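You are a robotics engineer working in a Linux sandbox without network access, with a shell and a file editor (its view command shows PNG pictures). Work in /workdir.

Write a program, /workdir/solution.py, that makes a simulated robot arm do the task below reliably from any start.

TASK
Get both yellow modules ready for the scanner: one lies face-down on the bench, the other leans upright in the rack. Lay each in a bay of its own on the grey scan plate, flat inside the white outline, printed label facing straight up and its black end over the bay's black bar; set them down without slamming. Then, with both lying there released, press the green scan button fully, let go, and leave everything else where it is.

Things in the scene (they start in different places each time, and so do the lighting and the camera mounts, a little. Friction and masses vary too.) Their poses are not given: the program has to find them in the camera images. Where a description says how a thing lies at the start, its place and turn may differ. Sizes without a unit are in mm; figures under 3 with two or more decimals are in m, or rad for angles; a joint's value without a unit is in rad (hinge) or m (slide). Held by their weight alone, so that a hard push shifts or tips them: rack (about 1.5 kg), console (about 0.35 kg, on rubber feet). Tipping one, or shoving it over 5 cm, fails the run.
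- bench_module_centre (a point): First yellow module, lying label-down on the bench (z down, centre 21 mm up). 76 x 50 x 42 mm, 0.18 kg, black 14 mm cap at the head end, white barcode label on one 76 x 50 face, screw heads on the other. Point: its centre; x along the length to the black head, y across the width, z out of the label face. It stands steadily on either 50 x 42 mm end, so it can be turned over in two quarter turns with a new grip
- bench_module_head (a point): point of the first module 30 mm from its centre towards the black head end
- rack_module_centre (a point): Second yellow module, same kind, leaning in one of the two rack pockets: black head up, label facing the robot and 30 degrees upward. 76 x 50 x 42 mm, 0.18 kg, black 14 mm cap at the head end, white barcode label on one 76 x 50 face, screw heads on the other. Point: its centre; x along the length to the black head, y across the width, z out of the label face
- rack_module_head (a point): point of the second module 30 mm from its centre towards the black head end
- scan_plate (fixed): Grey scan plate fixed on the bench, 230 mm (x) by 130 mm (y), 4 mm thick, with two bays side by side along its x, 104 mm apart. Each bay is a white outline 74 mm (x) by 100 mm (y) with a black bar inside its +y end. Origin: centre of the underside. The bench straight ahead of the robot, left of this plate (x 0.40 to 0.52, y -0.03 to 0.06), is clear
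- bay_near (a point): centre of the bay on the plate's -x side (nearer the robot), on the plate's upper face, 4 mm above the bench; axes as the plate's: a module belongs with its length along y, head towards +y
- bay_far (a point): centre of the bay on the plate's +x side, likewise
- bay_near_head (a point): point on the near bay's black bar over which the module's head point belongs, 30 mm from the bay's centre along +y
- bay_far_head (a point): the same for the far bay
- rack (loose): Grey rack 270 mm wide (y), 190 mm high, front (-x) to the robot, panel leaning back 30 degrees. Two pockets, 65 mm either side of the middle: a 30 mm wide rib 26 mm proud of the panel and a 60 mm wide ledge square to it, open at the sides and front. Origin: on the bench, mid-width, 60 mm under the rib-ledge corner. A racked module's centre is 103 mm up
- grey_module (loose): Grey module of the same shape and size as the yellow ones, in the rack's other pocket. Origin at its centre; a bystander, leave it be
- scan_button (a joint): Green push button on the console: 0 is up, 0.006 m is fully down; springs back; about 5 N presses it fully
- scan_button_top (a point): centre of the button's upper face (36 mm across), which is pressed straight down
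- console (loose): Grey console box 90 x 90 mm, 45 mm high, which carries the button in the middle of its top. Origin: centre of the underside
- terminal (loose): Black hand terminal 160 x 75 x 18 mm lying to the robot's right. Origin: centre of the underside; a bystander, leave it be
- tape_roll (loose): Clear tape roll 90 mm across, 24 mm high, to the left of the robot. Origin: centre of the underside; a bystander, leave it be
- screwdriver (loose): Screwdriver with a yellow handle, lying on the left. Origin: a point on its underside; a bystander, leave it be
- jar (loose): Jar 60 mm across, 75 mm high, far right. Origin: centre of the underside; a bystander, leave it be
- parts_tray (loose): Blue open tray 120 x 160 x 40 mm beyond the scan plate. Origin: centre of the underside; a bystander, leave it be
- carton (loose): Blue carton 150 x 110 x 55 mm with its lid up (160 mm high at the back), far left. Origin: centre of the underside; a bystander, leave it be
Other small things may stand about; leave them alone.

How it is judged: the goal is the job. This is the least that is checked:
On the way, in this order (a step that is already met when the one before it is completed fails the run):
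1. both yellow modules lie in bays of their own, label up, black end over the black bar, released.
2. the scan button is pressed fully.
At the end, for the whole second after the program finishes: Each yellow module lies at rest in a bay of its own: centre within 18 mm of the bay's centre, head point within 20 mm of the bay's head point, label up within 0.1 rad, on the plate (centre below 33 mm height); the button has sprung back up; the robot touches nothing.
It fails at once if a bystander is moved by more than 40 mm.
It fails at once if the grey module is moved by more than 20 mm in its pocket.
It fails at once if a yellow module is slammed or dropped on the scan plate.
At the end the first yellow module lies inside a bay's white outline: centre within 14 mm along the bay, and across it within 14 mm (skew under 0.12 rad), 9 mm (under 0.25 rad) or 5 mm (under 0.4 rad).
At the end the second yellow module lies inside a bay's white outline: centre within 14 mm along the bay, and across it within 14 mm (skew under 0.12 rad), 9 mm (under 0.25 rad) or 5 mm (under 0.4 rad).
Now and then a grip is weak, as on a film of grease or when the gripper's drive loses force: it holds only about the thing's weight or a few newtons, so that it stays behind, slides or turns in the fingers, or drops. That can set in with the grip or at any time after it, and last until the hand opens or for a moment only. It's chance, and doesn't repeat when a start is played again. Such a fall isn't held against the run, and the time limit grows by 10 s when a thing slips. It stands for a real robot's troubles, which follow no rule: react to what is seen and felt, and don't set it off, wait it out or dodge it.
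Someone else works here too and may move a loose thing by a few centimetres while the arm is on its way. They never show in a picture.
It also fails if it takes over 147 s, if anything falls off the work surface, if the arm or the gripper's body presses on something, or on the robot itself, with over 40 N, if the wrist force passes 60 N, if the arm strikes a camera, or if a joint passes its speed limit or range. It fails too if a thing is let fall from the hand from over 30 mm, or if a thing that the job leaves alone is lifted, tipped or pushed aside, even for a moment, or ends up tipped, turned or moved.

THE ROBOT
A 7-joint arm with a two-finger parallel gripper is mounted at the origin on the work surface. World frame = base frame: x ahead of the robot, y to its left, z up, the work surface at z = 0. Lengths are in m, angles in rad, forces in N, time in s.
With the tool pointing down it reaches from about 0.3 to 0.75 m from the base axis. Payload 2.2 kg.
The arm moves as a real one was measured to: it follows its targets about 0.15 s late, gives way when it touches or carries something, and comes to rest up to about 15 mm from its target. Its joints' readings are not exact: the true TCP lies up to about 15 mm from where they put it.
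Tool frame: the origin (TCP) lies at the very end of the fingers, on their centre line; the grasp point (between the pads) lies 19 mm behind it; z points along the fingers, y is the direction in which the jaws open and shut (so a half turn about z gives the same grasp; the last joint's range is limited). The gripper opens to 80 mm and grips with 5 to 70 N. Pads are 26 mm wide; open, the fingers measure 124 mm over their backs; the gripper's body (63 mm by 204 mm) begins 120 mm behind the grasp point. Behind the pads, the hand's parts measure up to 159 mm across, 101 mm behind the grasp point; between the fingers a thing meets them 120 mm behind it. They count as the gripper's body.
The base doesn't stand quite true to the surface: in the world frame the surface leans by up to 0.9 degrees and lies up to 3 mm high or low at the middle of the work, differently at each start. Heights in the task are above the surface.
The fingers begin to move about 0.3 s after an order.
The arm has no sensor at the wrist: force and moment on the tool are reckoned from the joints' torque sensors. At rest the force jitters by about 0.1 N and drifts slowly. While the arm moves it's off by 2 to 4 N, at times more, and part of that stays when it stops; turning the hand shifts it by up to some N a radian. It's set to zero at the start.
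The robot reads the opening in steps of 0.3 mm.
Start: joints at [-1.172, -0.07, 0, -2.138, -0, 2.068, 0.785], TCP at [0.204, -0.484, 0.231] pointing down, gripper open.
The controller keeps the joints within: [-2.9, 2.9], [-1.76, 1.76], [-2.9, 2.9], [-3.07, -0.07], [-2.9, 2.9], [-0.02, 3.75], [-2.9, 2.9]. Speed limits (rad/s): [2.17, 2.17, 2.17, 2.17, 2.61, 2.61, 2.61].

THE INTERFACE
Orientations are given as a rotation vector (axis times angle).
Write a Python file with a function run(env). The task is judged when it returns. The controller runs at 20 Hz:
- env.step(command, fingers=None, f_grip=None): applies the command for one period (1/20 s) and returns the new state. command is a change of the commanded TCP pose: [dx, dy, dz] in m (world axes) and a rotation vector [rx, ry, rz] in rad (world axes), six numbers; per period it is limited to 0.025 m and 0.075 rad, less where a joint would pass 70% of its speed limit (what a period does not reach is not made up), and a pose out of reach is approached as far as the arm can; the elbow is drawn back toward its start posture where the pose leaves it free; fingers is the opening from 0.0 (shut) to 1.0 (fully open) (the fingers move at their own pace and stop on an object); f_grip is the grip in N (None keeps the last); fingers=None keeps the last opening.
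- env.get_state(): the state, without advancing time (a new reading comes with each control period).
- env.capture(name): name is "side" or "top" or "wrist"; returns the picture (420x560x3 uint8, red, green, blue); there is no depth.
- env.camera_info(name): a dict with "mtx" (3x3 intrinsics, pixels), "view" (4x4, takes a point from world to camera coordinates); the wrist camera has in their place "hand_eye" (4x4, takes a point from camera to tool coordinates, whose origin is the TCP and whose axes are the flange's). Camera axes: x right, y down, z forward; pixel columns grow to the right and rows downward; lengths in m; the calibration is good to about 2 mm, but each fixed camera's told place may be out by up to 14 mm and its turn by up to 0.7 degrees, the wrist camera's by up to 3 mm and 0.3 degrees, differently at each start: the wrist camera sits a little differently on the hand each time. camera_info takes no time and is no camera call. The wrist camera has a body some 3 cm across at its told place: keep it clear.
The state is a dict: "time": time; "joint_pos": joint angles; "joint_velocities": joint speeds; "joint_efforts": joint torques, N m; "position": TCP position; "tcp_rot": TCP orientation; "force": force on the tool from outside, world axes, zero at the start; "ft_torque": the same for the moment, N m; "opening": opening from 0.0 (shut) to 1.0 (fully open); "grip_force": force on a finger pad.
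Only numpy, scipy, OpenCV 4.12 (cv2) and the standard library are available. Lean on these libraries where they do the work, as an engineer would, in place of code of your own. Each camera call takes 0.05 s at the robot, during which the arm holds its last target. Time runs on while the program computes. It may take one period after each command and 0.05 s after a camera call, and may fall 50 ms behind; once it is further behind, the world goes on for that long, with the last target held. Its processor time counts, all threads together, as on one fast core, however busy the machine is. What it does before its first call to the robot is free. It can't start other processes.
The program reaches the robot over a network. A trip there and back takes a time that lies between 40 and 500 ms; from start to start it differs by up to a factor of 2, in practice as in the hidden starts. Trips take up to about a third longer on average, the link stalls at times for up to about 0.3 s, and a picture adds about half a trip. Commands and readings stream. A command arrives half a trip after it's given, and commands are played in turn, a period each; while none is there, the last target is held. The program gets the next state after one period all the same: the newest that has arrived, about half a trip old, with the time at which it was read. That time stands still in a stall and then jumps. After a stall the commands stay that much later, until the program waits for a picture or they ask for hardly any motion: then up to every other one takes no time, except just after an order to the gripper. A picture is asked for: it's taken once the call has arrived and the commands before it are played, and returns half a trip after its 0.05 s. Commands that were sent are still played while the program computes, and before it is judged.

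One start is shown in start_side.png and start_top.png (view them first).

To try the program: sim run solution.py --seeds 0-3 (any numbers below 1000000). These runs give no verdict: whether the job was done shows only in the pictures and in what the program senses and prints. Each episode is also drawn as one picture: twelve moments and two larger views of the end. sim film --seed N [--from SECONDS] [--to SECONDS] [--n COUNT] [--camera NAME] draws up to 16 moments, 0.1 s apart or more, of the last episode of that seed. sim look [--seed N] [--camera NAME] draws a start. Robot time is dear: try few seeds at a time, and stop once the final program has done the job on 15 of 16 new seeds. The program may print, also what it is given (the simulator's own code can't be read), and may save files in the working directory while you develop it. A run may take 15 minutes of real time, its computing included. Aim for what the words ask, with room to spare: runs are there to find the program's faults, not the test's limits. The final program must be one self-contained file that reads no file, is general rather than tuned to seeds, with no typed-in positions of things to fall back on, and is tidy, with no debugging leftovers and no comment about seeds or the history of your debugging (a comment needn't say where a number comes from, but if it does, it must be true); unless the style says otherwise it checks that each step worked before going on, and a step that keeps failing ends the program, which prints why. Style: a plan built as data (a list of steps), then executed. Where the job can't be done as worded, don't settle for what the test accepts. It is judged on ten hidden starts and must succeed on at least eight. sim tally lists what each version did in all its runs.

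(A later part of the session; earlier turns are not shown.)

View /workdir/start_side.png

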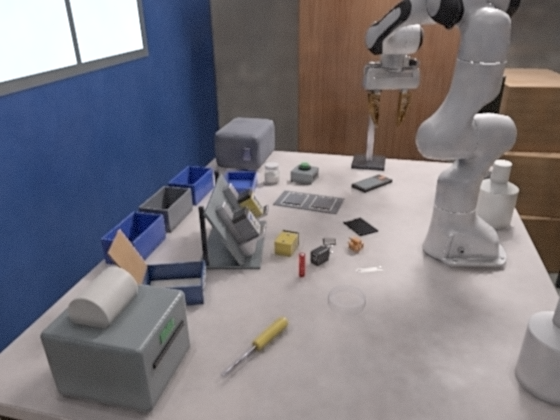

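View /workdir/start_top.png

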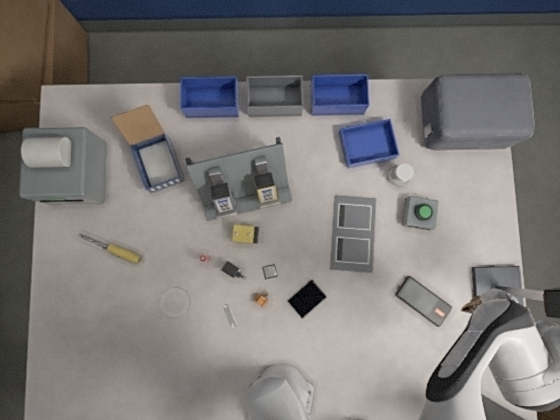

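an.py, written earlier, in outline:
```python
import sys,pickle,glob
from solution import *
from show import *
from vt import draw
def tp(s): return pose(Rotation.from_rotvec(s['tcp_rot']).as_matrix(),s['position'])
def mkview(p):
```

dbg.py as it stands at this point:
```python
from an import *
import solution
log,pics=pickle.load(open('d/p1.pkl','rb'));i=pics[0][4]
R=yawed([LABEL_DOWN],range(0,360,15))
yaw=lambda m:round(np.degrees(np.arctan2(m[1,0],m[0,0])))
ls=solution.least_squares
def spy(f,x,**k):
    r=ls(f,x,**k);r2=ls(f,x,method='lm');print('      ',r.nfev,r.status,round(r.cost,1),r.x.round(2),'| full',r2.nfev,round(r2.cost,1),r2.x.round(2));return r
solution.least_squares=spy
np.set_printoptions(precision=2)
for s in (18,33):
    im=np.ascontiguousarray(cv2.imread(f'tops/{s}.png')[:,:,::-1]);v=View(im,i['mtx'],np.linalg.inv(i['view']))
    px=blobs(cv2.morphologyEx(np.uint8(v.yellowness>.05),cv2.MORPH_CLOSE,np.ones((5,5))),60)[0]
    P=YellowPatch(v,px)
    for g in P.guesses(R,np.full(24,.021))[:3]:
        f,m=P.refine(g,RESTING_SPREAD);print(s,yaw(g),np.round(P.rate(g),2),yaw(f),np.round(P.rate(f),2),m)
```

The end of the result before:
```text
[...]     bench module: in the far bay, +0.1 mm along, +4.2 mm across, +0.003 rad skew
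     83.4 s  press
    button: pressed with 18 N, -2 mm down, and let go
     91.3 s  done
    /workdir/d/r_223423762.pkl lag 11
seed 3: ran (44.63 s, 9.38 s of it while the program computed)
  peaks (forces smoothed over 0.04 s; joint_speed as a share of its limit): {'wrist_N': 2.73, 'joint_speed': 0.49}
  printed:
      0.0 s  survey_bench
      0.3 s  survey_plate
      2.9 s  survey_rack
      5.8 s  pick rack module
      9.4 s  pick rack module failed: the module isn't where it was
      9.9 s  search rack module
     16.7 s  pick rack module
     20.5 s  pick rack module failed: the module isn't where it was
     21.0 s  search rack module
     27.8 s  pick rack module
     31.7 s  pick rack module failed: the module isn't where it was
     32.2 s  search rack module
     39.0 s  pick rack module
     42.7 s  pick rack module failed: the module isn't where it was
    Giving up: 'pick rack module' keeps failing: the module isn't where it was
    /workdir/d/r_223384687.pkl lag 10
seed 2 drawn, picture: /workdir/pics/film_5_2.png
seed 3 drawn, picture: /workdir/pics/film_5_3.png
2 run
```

```bash
cd /workdir; python3 an.py d/r_223384687.pkl 0 21; cp m.png m4.png; python3 an.py d/r_223423762.pkl
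```

View /workdir/m4.png

View /workdir/m.png

View /workdir/m2.png

```text
0.3 top tool [ 203.5 -482.9  230.4    0.1    0.   -67.2] op 79.8 F 0
      btn (array([ 469.8, -476.6,   65. ]), array([ 463.6, -447.4,  139.3]))
      mod 24  0.11s ['[513.3 266.1  20. ] [-180.    -0.5   73.7]'] 
2.9 wrist tool [ 361.5 -313.4  174.1    1.     0.2   -4.9] op 79.8 F 0
      plate [ 395.7 -319.6    7. ] [-0.8 -0.3 -4. ]
5.8 wrist tool [478.4  42.5 246.8   1.5 -19.6   0.2] op 79.8 F 0
      mod 7  0.09s ['[515.8 -59.2 108.8] [-59.5   0.7 -18.6]'] 
      mod 24  0.05s ['[528.  271.6  24.2] [179.4  -1.3  73.3]'] exp [516.1 261.5  23.1] [-180.    -0.5   73.7]
9.4 wrist tool [517.1 -61.3 182.9  -5.7 -23.4 -18.5] op 79.8 F 0
      mod 151  0.00s [] exp [515.8 -59.2 108.8] [-59.5   0.7 -18.6]
11.7 wrist tool [486.8 -55.8 231.2   1.6  -0.2  -7.3] op 79.8 F 0
      mod 151  0.06s ['[531.4 265.8  19.2] [-179.8   -0.9   72.8]'] 
12.3 top tool [486.7 -55.8 231.2   1.6  -0.2  -7.3] op 79.8 F 0
      mod 151  0.16s ['[513.2 265.4  23.4] [180.   -0.4  73.3]'] 
14.1 wrist tool [ 385.9 -167.4  232.5    1.9    0.1  -23.3] op 79.8 F 0
      mod 151  0.10s [] 
14.7 top tool [ 385.9 -167.3  232.5    1.9    0.1  -23.3] op 79.8 F 0
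      mod 151  0.16s ['[512.4 264.8  24.5] [179.8  -0.   73.4]'] 
16.7 wrist tool [384.6  53.6 232.3   0.4   1.    6.7] op 79.8 F 0
      mod 151  0.19s ['[531.8 264.9  24.5] [179.8  -1.3  73. ]', '[517.8 -64.7 111.9] [-60.1   1.2 -18.6]'] 
20.5 wrist tool [518.6 -67.2 186.2  -5.6 -23.2 -18.9] op 79.8 F 0
      mod 151  0.00s [] exp [517.8 -64.7 111.9] [-60.1   1.2 -18.6]
0.3 top tool [ 203.5 -482.9  230.4    0.1    0.   -67.2] op 79.8 F 0
      btn (array([ 460.5, -513.7,   65. ]), array([ 456. , -487.7,  125.5]))
      mod 24  0.16s ['[461.  149.7  18.1] [179.4  -0.3  93.5]'] 
3.2 wrist tool [ 484.6 -285.7  173.     1.2   -0.5    7.6] op 79.8 F 0
      plate [ 504.7 -299.7    8.1] [-0.4 -0.3  5.6]
6.1 wrist tool [478.4  42.9 248.    1.1 -19.8   0.2] op 79.8 F 0
      mod 7  0.05s ['[601.8  57.3 112.5] [-58.8   0.3  -3.1]'] 
      mod 24  0.00s [] exp [452.7 131.9  22.2] [179.4  -0.3  93.5]
7.9 wrist tool [606.1  56.9 186.4   0.  -33.5  -2.8] op 79.8 F 0
      mod 151  0.08s ['[599.7  66.4 110.2] [-58.6   0.6  -2.8]'] exp [601.8  57.3 112.5] [-58.8   0.3  -3.1]
10.1 wrist tool [597.6  63.7 116.   -1.7 -33.5  -2.9] op 79.8 F 0
      mod 151  0.12s ['[595.7  66.5 108.3] [-59.1   1.5  -2.1]'] exp [599.7  66.4 110.2] [-58.6   0.6  -2.8]
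13.9 wrist tool [600.   66.7 186.2   0.1 -34.   -2.7] op 47.5 F 40
      mod 36 held 0.15s ['[-1.9  1.2 -4.2] [ 155.1   -0.1 -180. ]'] exp [-1.1 -0.  -3.6] [ 155.    0. -180.]
17.4 wrist tool [ 450.5 -301.9   81.8  -24.6   -2.8   94.5] op 47.5 F 40
      mod 36 held 0.14s ['[-2.   1.2 -3. ] [154.8  -0.2 179.9]'] exp [-1.9  1.2 -4.2] [ 155.1   -0.1 -180. ]
      plate [ 513.  -290.1   11.2] [-1.9 -0.2  6.3]
23.6 wrist tool [ 462.2 -298.7   77.2  -25.6   -5.4   95.9] op 71.9 F 0
      mod 151  0.07s ['[ 463.4 -298.7   29.4] [ 1.8 -2.1 96.6]'] exp [ 460.9 -297.    27.6] [ 0.8 -2.3 96.4]
      plate [ 512.8 -288.8   10.7] [-2.2 -0.   6.4]
26.3 wrist tool [453.1 126.6  77.  -44.1  -3.3  92.9] op 79.8 F 0
      mod 151  0.08s ['[478.  136.8  27.4] [178.6  -2.4  93.3]'] exp [452.7 131.9  22.2] [179.4  -0.3  93.5]
29.3 wrist tool [479.8 133.   82.5   5.7  -2.2  92.5] op 79.8 F 0
      mod 151  0.07s ['[476.4 132.5  23.6] [-179.7   -2.    92.5]'] exp [478.  136.8  27.4] [178.6  -2.4  93.3]
31.3 wrist tool [472.9 134.   27.5   4.9  -2.1  92.7] op 79.8 F 0
      mod 151  0.07s ['[475.6 133.8  25.6] [-178.2   -2.4   92.6]'] exp [476.4 132.5  23.6] [-179.7   -2.    92.5]
34.7 wrist tool [477.5 137.4  83.9   4.1  -2.   92.8] op 47.5 F 40
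      mod 36 held 0.05s ['[-2.3  1.3 -0.7] [  9.1   0.1 179.8]'] exp [-1.4 -0.  -2.5] [  5.   0. 180.]
36.5 wrist tool [417.5  25.9  85.9   8.3  -0.1  89.1] op 47.5 F 40
      mod 36 held 0.05s ['[-1.1  1.3 -2.1] [  6.8  -0.1 180. ]'] exp [-2.3  1.3 -0.7] [  9.1   0.1 179.8]
43.2 wrist tool [423.6  31.7  72.6   7.7  -0.5  90.1] op 79.8 F 0
      mod 151  0.08s ['[425.2  28.5  24.1] [-179.4   -0.4   89.5]'] exp [422.4  29.   23.4] [179.6  -0.5  89.9]
45.8 wrist tool [424.3  26.5  77.1 -44.7  -0.4  88.4] op 79.8 F 0
      mod 151  0.08s ['[429.7  32.6  24.6] [179.5  -2.6  90.8]'] exp [425.2  28.5  24.1] [-179.4   -0.4   89.5]
47.5 wrist tool [429.4  26.7  32.4 -45.2  -2.7  89.9] op 79.8 F 0
      mod 151  0.07s ['[427.9  33.   24.6] [179.3  -2.8  91. ]'] exp [429.7  32.6  24.6] [179.5  -2.6  90.8]
51.0 wrist tool [430.8  29.5  82.  -44.4  -3.6  89.8] op 47.5 F 40
      mod 36 held 0.16s ['[ 2.4  1.2 -4.6] [-45.5  -0.2 179.8]'] exp [ 1.6 -0.  -4.3] [-45.   0. 180.]
54.2 wrist tool [417.2  -0.1 110.6  42.9  -1.3  88.2] op 47.5 F 40
      mod 36 held 0.05s ['[ 3.2  1.3 -5.8] [-45.2  -0.1 179.8]'] exp [ 2.4  1.2 -4.6] [-45.5  -0.2 179.8]
61.3 wrist tool [423.8   7.1 100.8  45.7  -1.   89.9] op 79.8 F 0
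      mod 151  0.06s ['[421.7   4.1  31.2] [91.5  0.8 88.8]'] exp [421.8   3.7  34.5] [89.5 -0.4 89.4]
64.6 wrist tool [421.2  -0.1 101.4 -55.9  -0.5  89.2] op 79.8 F 0
      mod 151  0.08s ['[436.3  10.5  44. ] [90.5 -3.2 90.4]'] exp [421.7   4.1  31.2] [91.5  0.8 88.8]
66.4 wrist tool [436.7   4.7  52.5 -56.   -2.7  88.8] op 79.8 F 0
      mod 151  0.08s ['[434.1  12.9  42.7] [89.9 -3.3 90.9]'] exp [436.3  10.5  44. ] [90.5 -3.2 90.4]
70.2 wrist tool [435.7   9.7 118.  -54.7  -3.1  88.8] op 47.8 F 40
      mod 36 held 0.08s ['[ 2.1  1.2 -4. ] [-145.7    0.3  179.7]'] exp [ 1.3 -0.  -3.9] [-145.    0. -180.]
73.5 wrist tool [ 559.3 -240.2   84.9   33.4   -1.1   94.9] op 47.8 F 40
      mod 36 held 0.11s ['[ 2.1  1.3 -2.2] [-146.8    0.4  179.5]'] exp [ 2.1  1.2 -4. ] [-145.7    0.3  179.7]
      plate [ 499.4 -295.2    6.6] [-2.1 -0.   5.7]
80.2 wrist tool [ 553.  -292.4   78.2   33.4    1.7   96.1] op 71.9 F 0
      mod 151  0.13s ['[ 550.2 -292.    22.4] [-0.4 -1.5 95.5]'] exp [ 550.9 -290.6   22. ] [-0.1 -2.1 95.7]
      plate [ 502.  -297.2    2.2] [-1.9 -0.   5.4]
83.4 wrist tool [ 473.  -299.2  170.9   -1.2    1.2    4.5] op 79.8 F 0
      plate [ 505.1 -300.4    8.5] [-1.8 -0.2  5.3]
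      mod 151  0.13s ['[ 455.5 -307.1   28.3] [ 0.4 -0.6 95.2]'] exp [ 452.7 -305.2   27.9] [ 0.2 -1.8 95.3]
      mod 151  0.12s ['[ 551.9 -295.9   32.9] [ 0.2 -1.7 95.4]'] exp [ 556.2 -295.6   31.1] [ 0.2 -1.8 95.3]
85.9 wrist tool [ 431.9 -509.4  128.5   -0.5    1.8  -50.2] op 0.3 F 0
      btn (array([ 449.3, -527.6,   69.1]), array([ 448.2, -526.7,   61.4]))
91.8 top tool [ 452.7 -526.6  124.8    0.5   -0.9  -49.4] op 0.3 F 0
```

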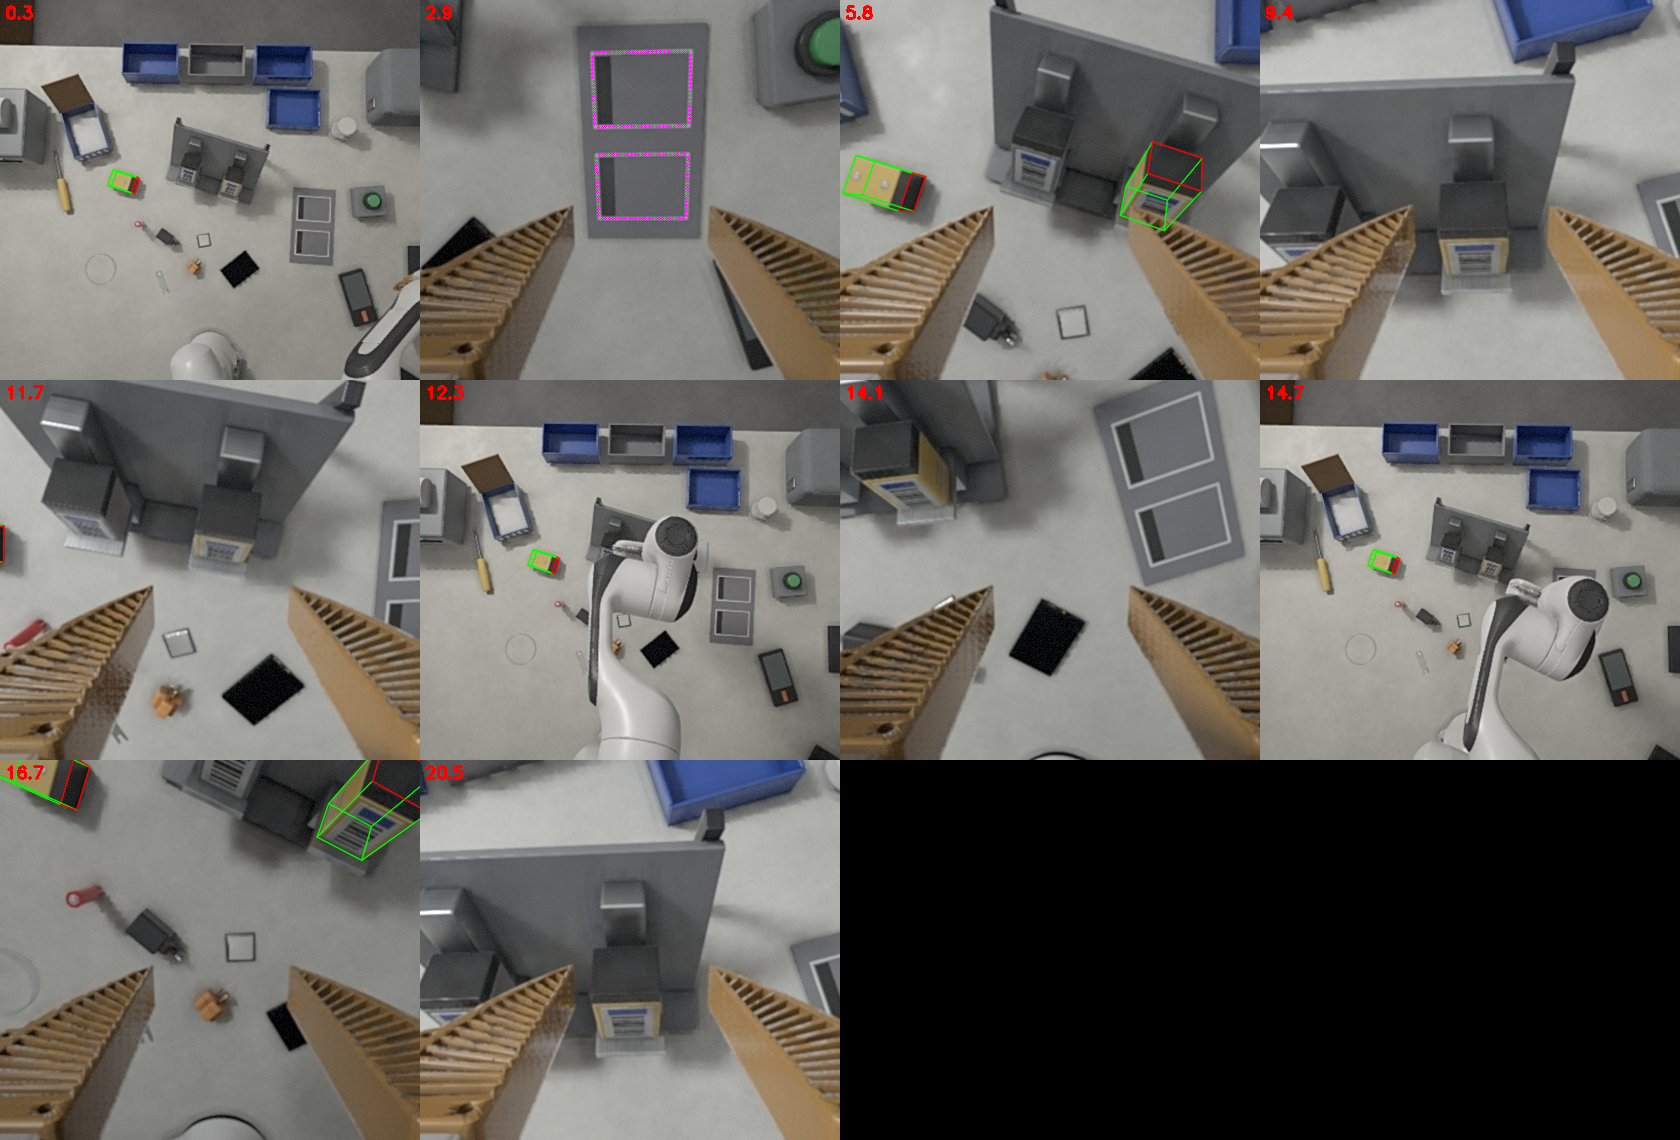

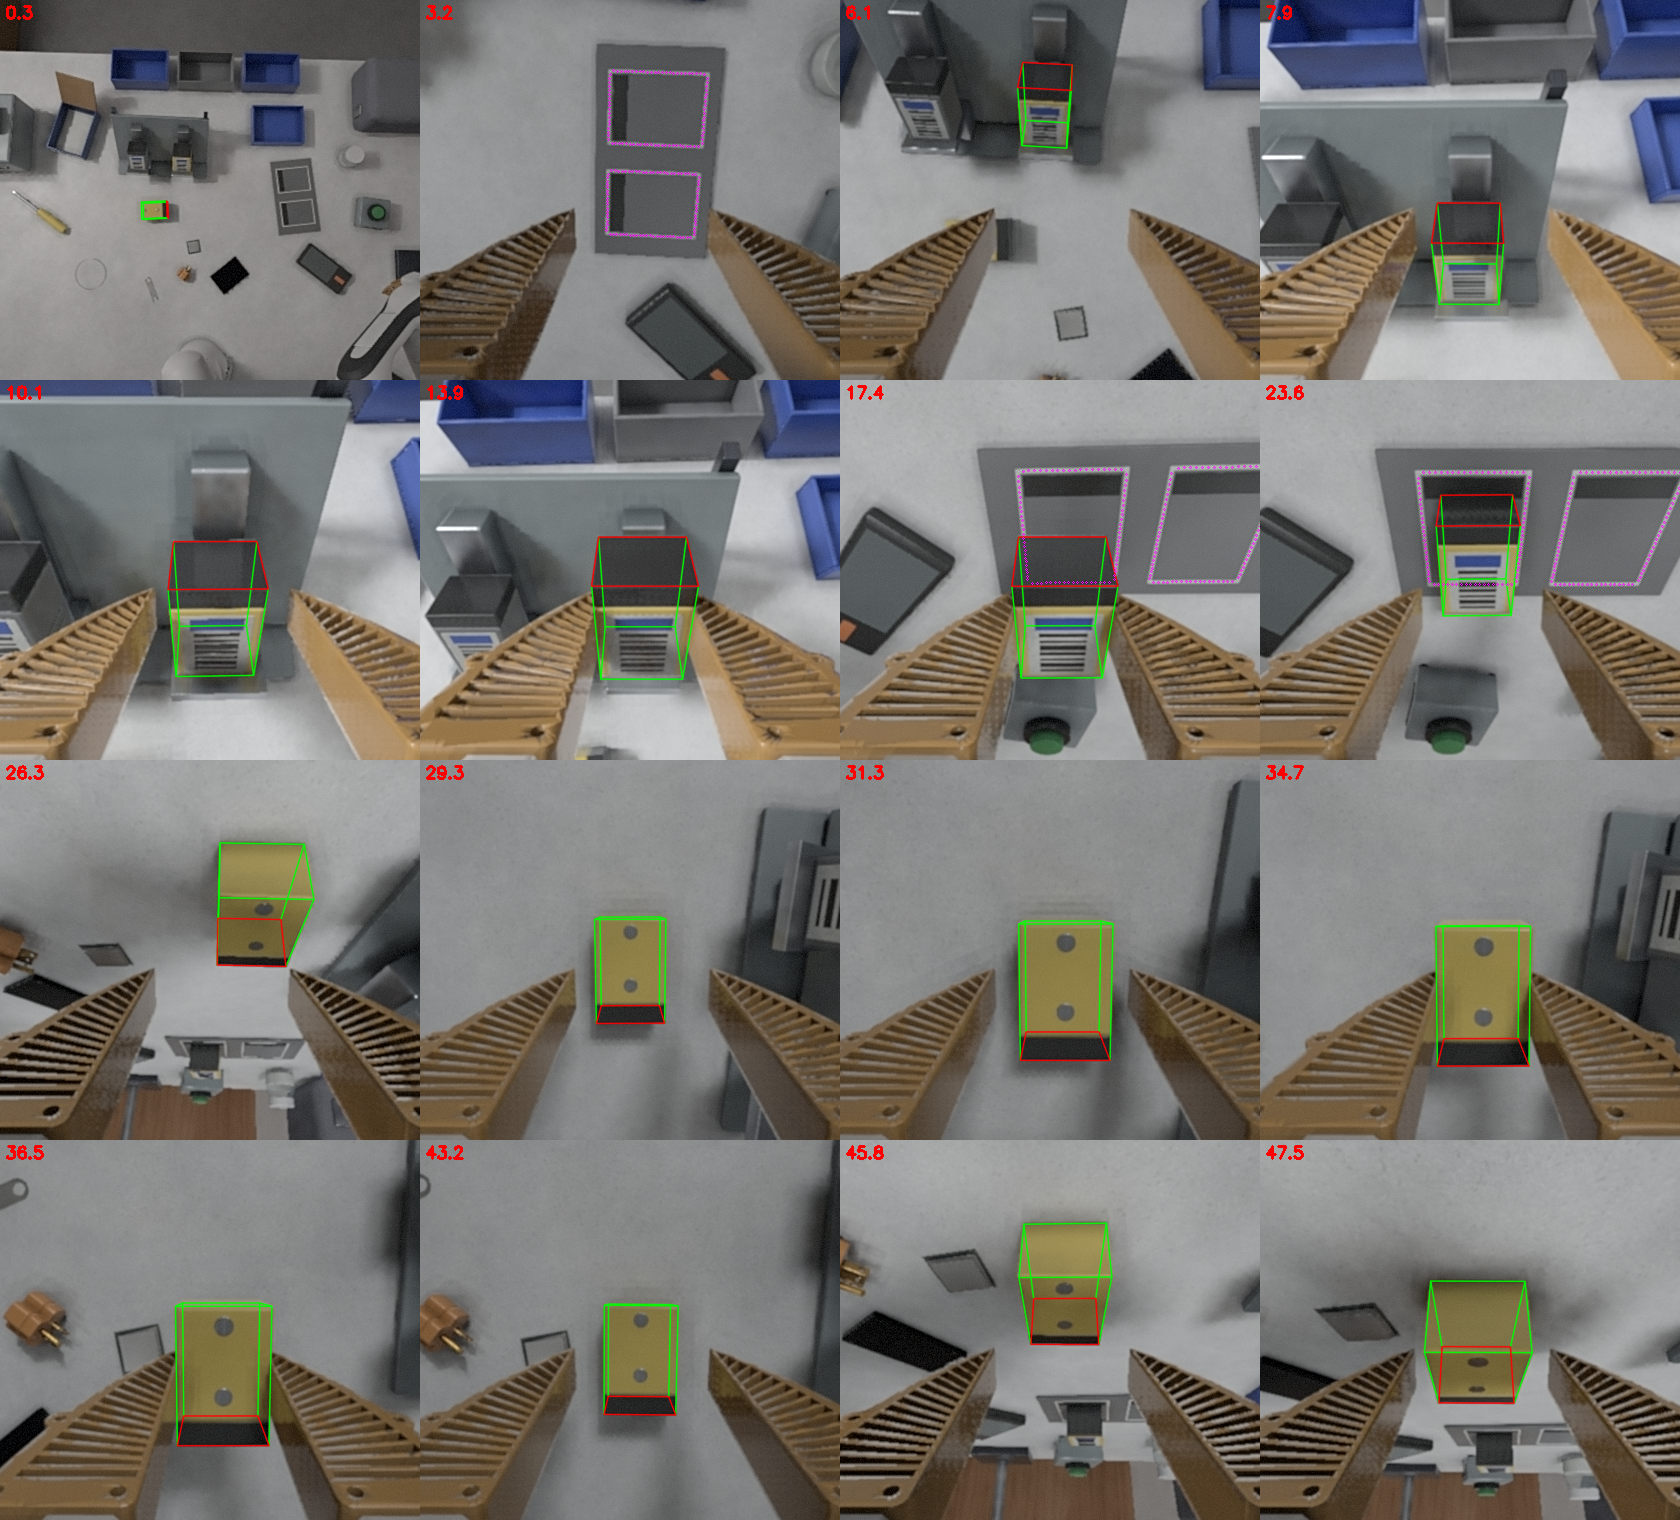

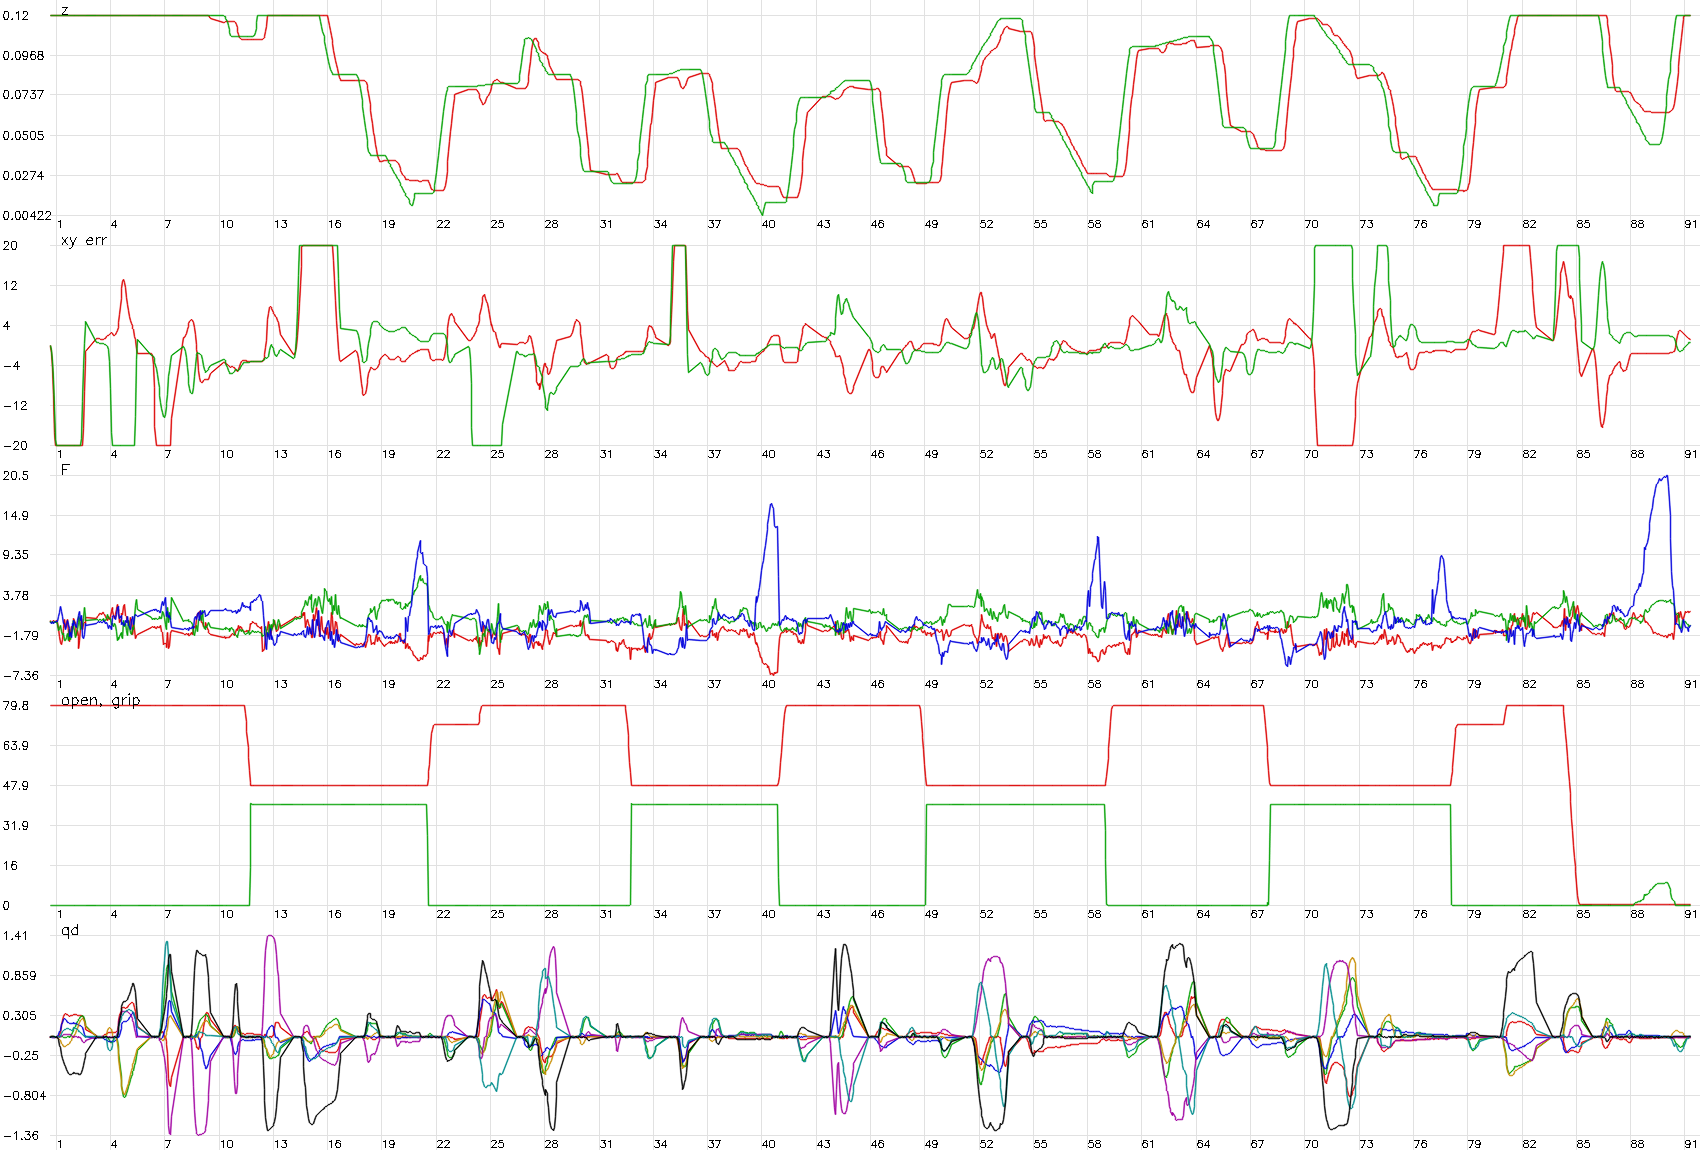

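```bash
cd /workdir; cat > dbg.py <<'E'
from an import *
np.set_printoptions(precision=3,suppress=True,linewidth=220)
out=[]
for fn,ts in (('d/r_223384687.pkl',(9.4,11.7,14.1)),('d/r_223423762.pkl',(7.9,13.9,70.2))):
  log,pics,marks=pickle.load(open(fn,'rb'))
  for p in pics:
    if round(p[2]['time'],1) not in ts: continue
    v=mkview(p);r,g,b=cv2.split(v.rgb)
    br=v.fingers&(r-g>.04);ratio=np.median((g-b)[br]/(r-g)[br]);print(ratio,np.percentile((g-b)[br]/(r-g)[br],[10,90,98]))
    ch=(r+g)/2-b
    n=.8*np.maximum(r,g)+.3
    y2=np.minimum(ch-np.maximum(g-r,0)*1.5,2.5*v.yellow)
    for y in (v.yellow,ch,y2): out.append(np.repeat(np.clip(y/n*900+40,0,255).astype(np.uint8)[...,None],3,2)[60:360,60:460])
    out.append(p[1][60:360,60:460])
    if round(p[2]['time'],1)==9.4: print(v.rgb[264,270:300:6],v.yellowness[258:270,285],v.yellowness[280,248:262])
montage(out,4)
E
python3 dbg.py; python3 -m cProfile -s tottime t_plan.py 3 | head -22
```

```bash
cd /workdir; sleep 8; python3 dbg.py >/dev/null; cp m.png m5.png
```

View /workdir/m5.png

```text
1.1511031 [0.882 1.28  1.325]
[[0.805 0.789 0.797]
 [0.77  0.756 0.772]
 [0.725 0.718 0.751]
 [0.698 0.696 0.741]
 [0.637 0.634 0.682]] [ 0.055  0.06   0.063  0.053  0.027 -0.008 -0.049 -0.126 -0.212 -0.285 -0.294 -0.248] [-0.009  0.001  0.011  0.02   0.034  0.043  0.057  0.073  0.083  0.084  0.074  0.048  0.027  0.012]
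1.1234314 [0.817 1.238 1.285]
1.1318066 [0.848 1.258 1.324]
1.1565266 [0.87  1.293 1.33 ]
1.1953977 [0.985 1.32  1.891]
1.1404612 [0.899 1.282 3.006]
3 2.3s 1044 i L35/162 y-18 g38 | uf L24/86 y86 g40 | i L35/-107 y72 g24 | ut0.42 L54/119 y119 g28 | i L34/-60 y119 g29 | un L54/86 y86 g26
         1930153 function calls (1913813 primitive calls) in 3.188 seconds

   Ordered by: internal time

   ncalls  tottime  percall  cumtime  percall filename:lineno(function)
     3976    0.392    0.000    0.679    0.000 solution.py:617(clearance)
     8876    0.349    0.000    0.404    0.000 solution.py:534(link_frames)
    35382    0.320    0.000    0.320    0.000 {method 'reduce' of 'numpy.ufunc' objects}
        4    0.209    0.052    2.256    0.564 solution.py:732(plan_moves)
     2188    0.189    0.000    0.189    0.000 solution.py:161(project)
     5182    0.064    0.000    0.064    0.000 {Rodrigues}
      100    0.063    0.001    0.296    0.003 t_plan.py:18(<lambda>)
     4176    0.054    0.000    0.188    0.000 numeric.py:1556(cross)
    25087    0.046    0.000    0.074    0.000 numeric.py:1420(normalize_axis_tuple)
     4032    0.045    0.000    0.540    0.000 solution.py:571(joint_change)
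    95/92    0.042    0.000    0.045    0.000 {built-in method _imp.create_dynamic}
      491    0.042    0.000    0.042    0.000 {built-in method marshal.loads}
      102    0.037    0.000    0.037    0.000 {remap}
     4584    0.037    0.000    0.076    0.000 _sputils.py:264(get_index_dtype)
    12530    0.032    0.000    0.121    0.000 numeric.py:1482(moveaxis)
    17861    0.032    0.000    0.044    0.000 _twodim_base_impl.py:176(eye)
```

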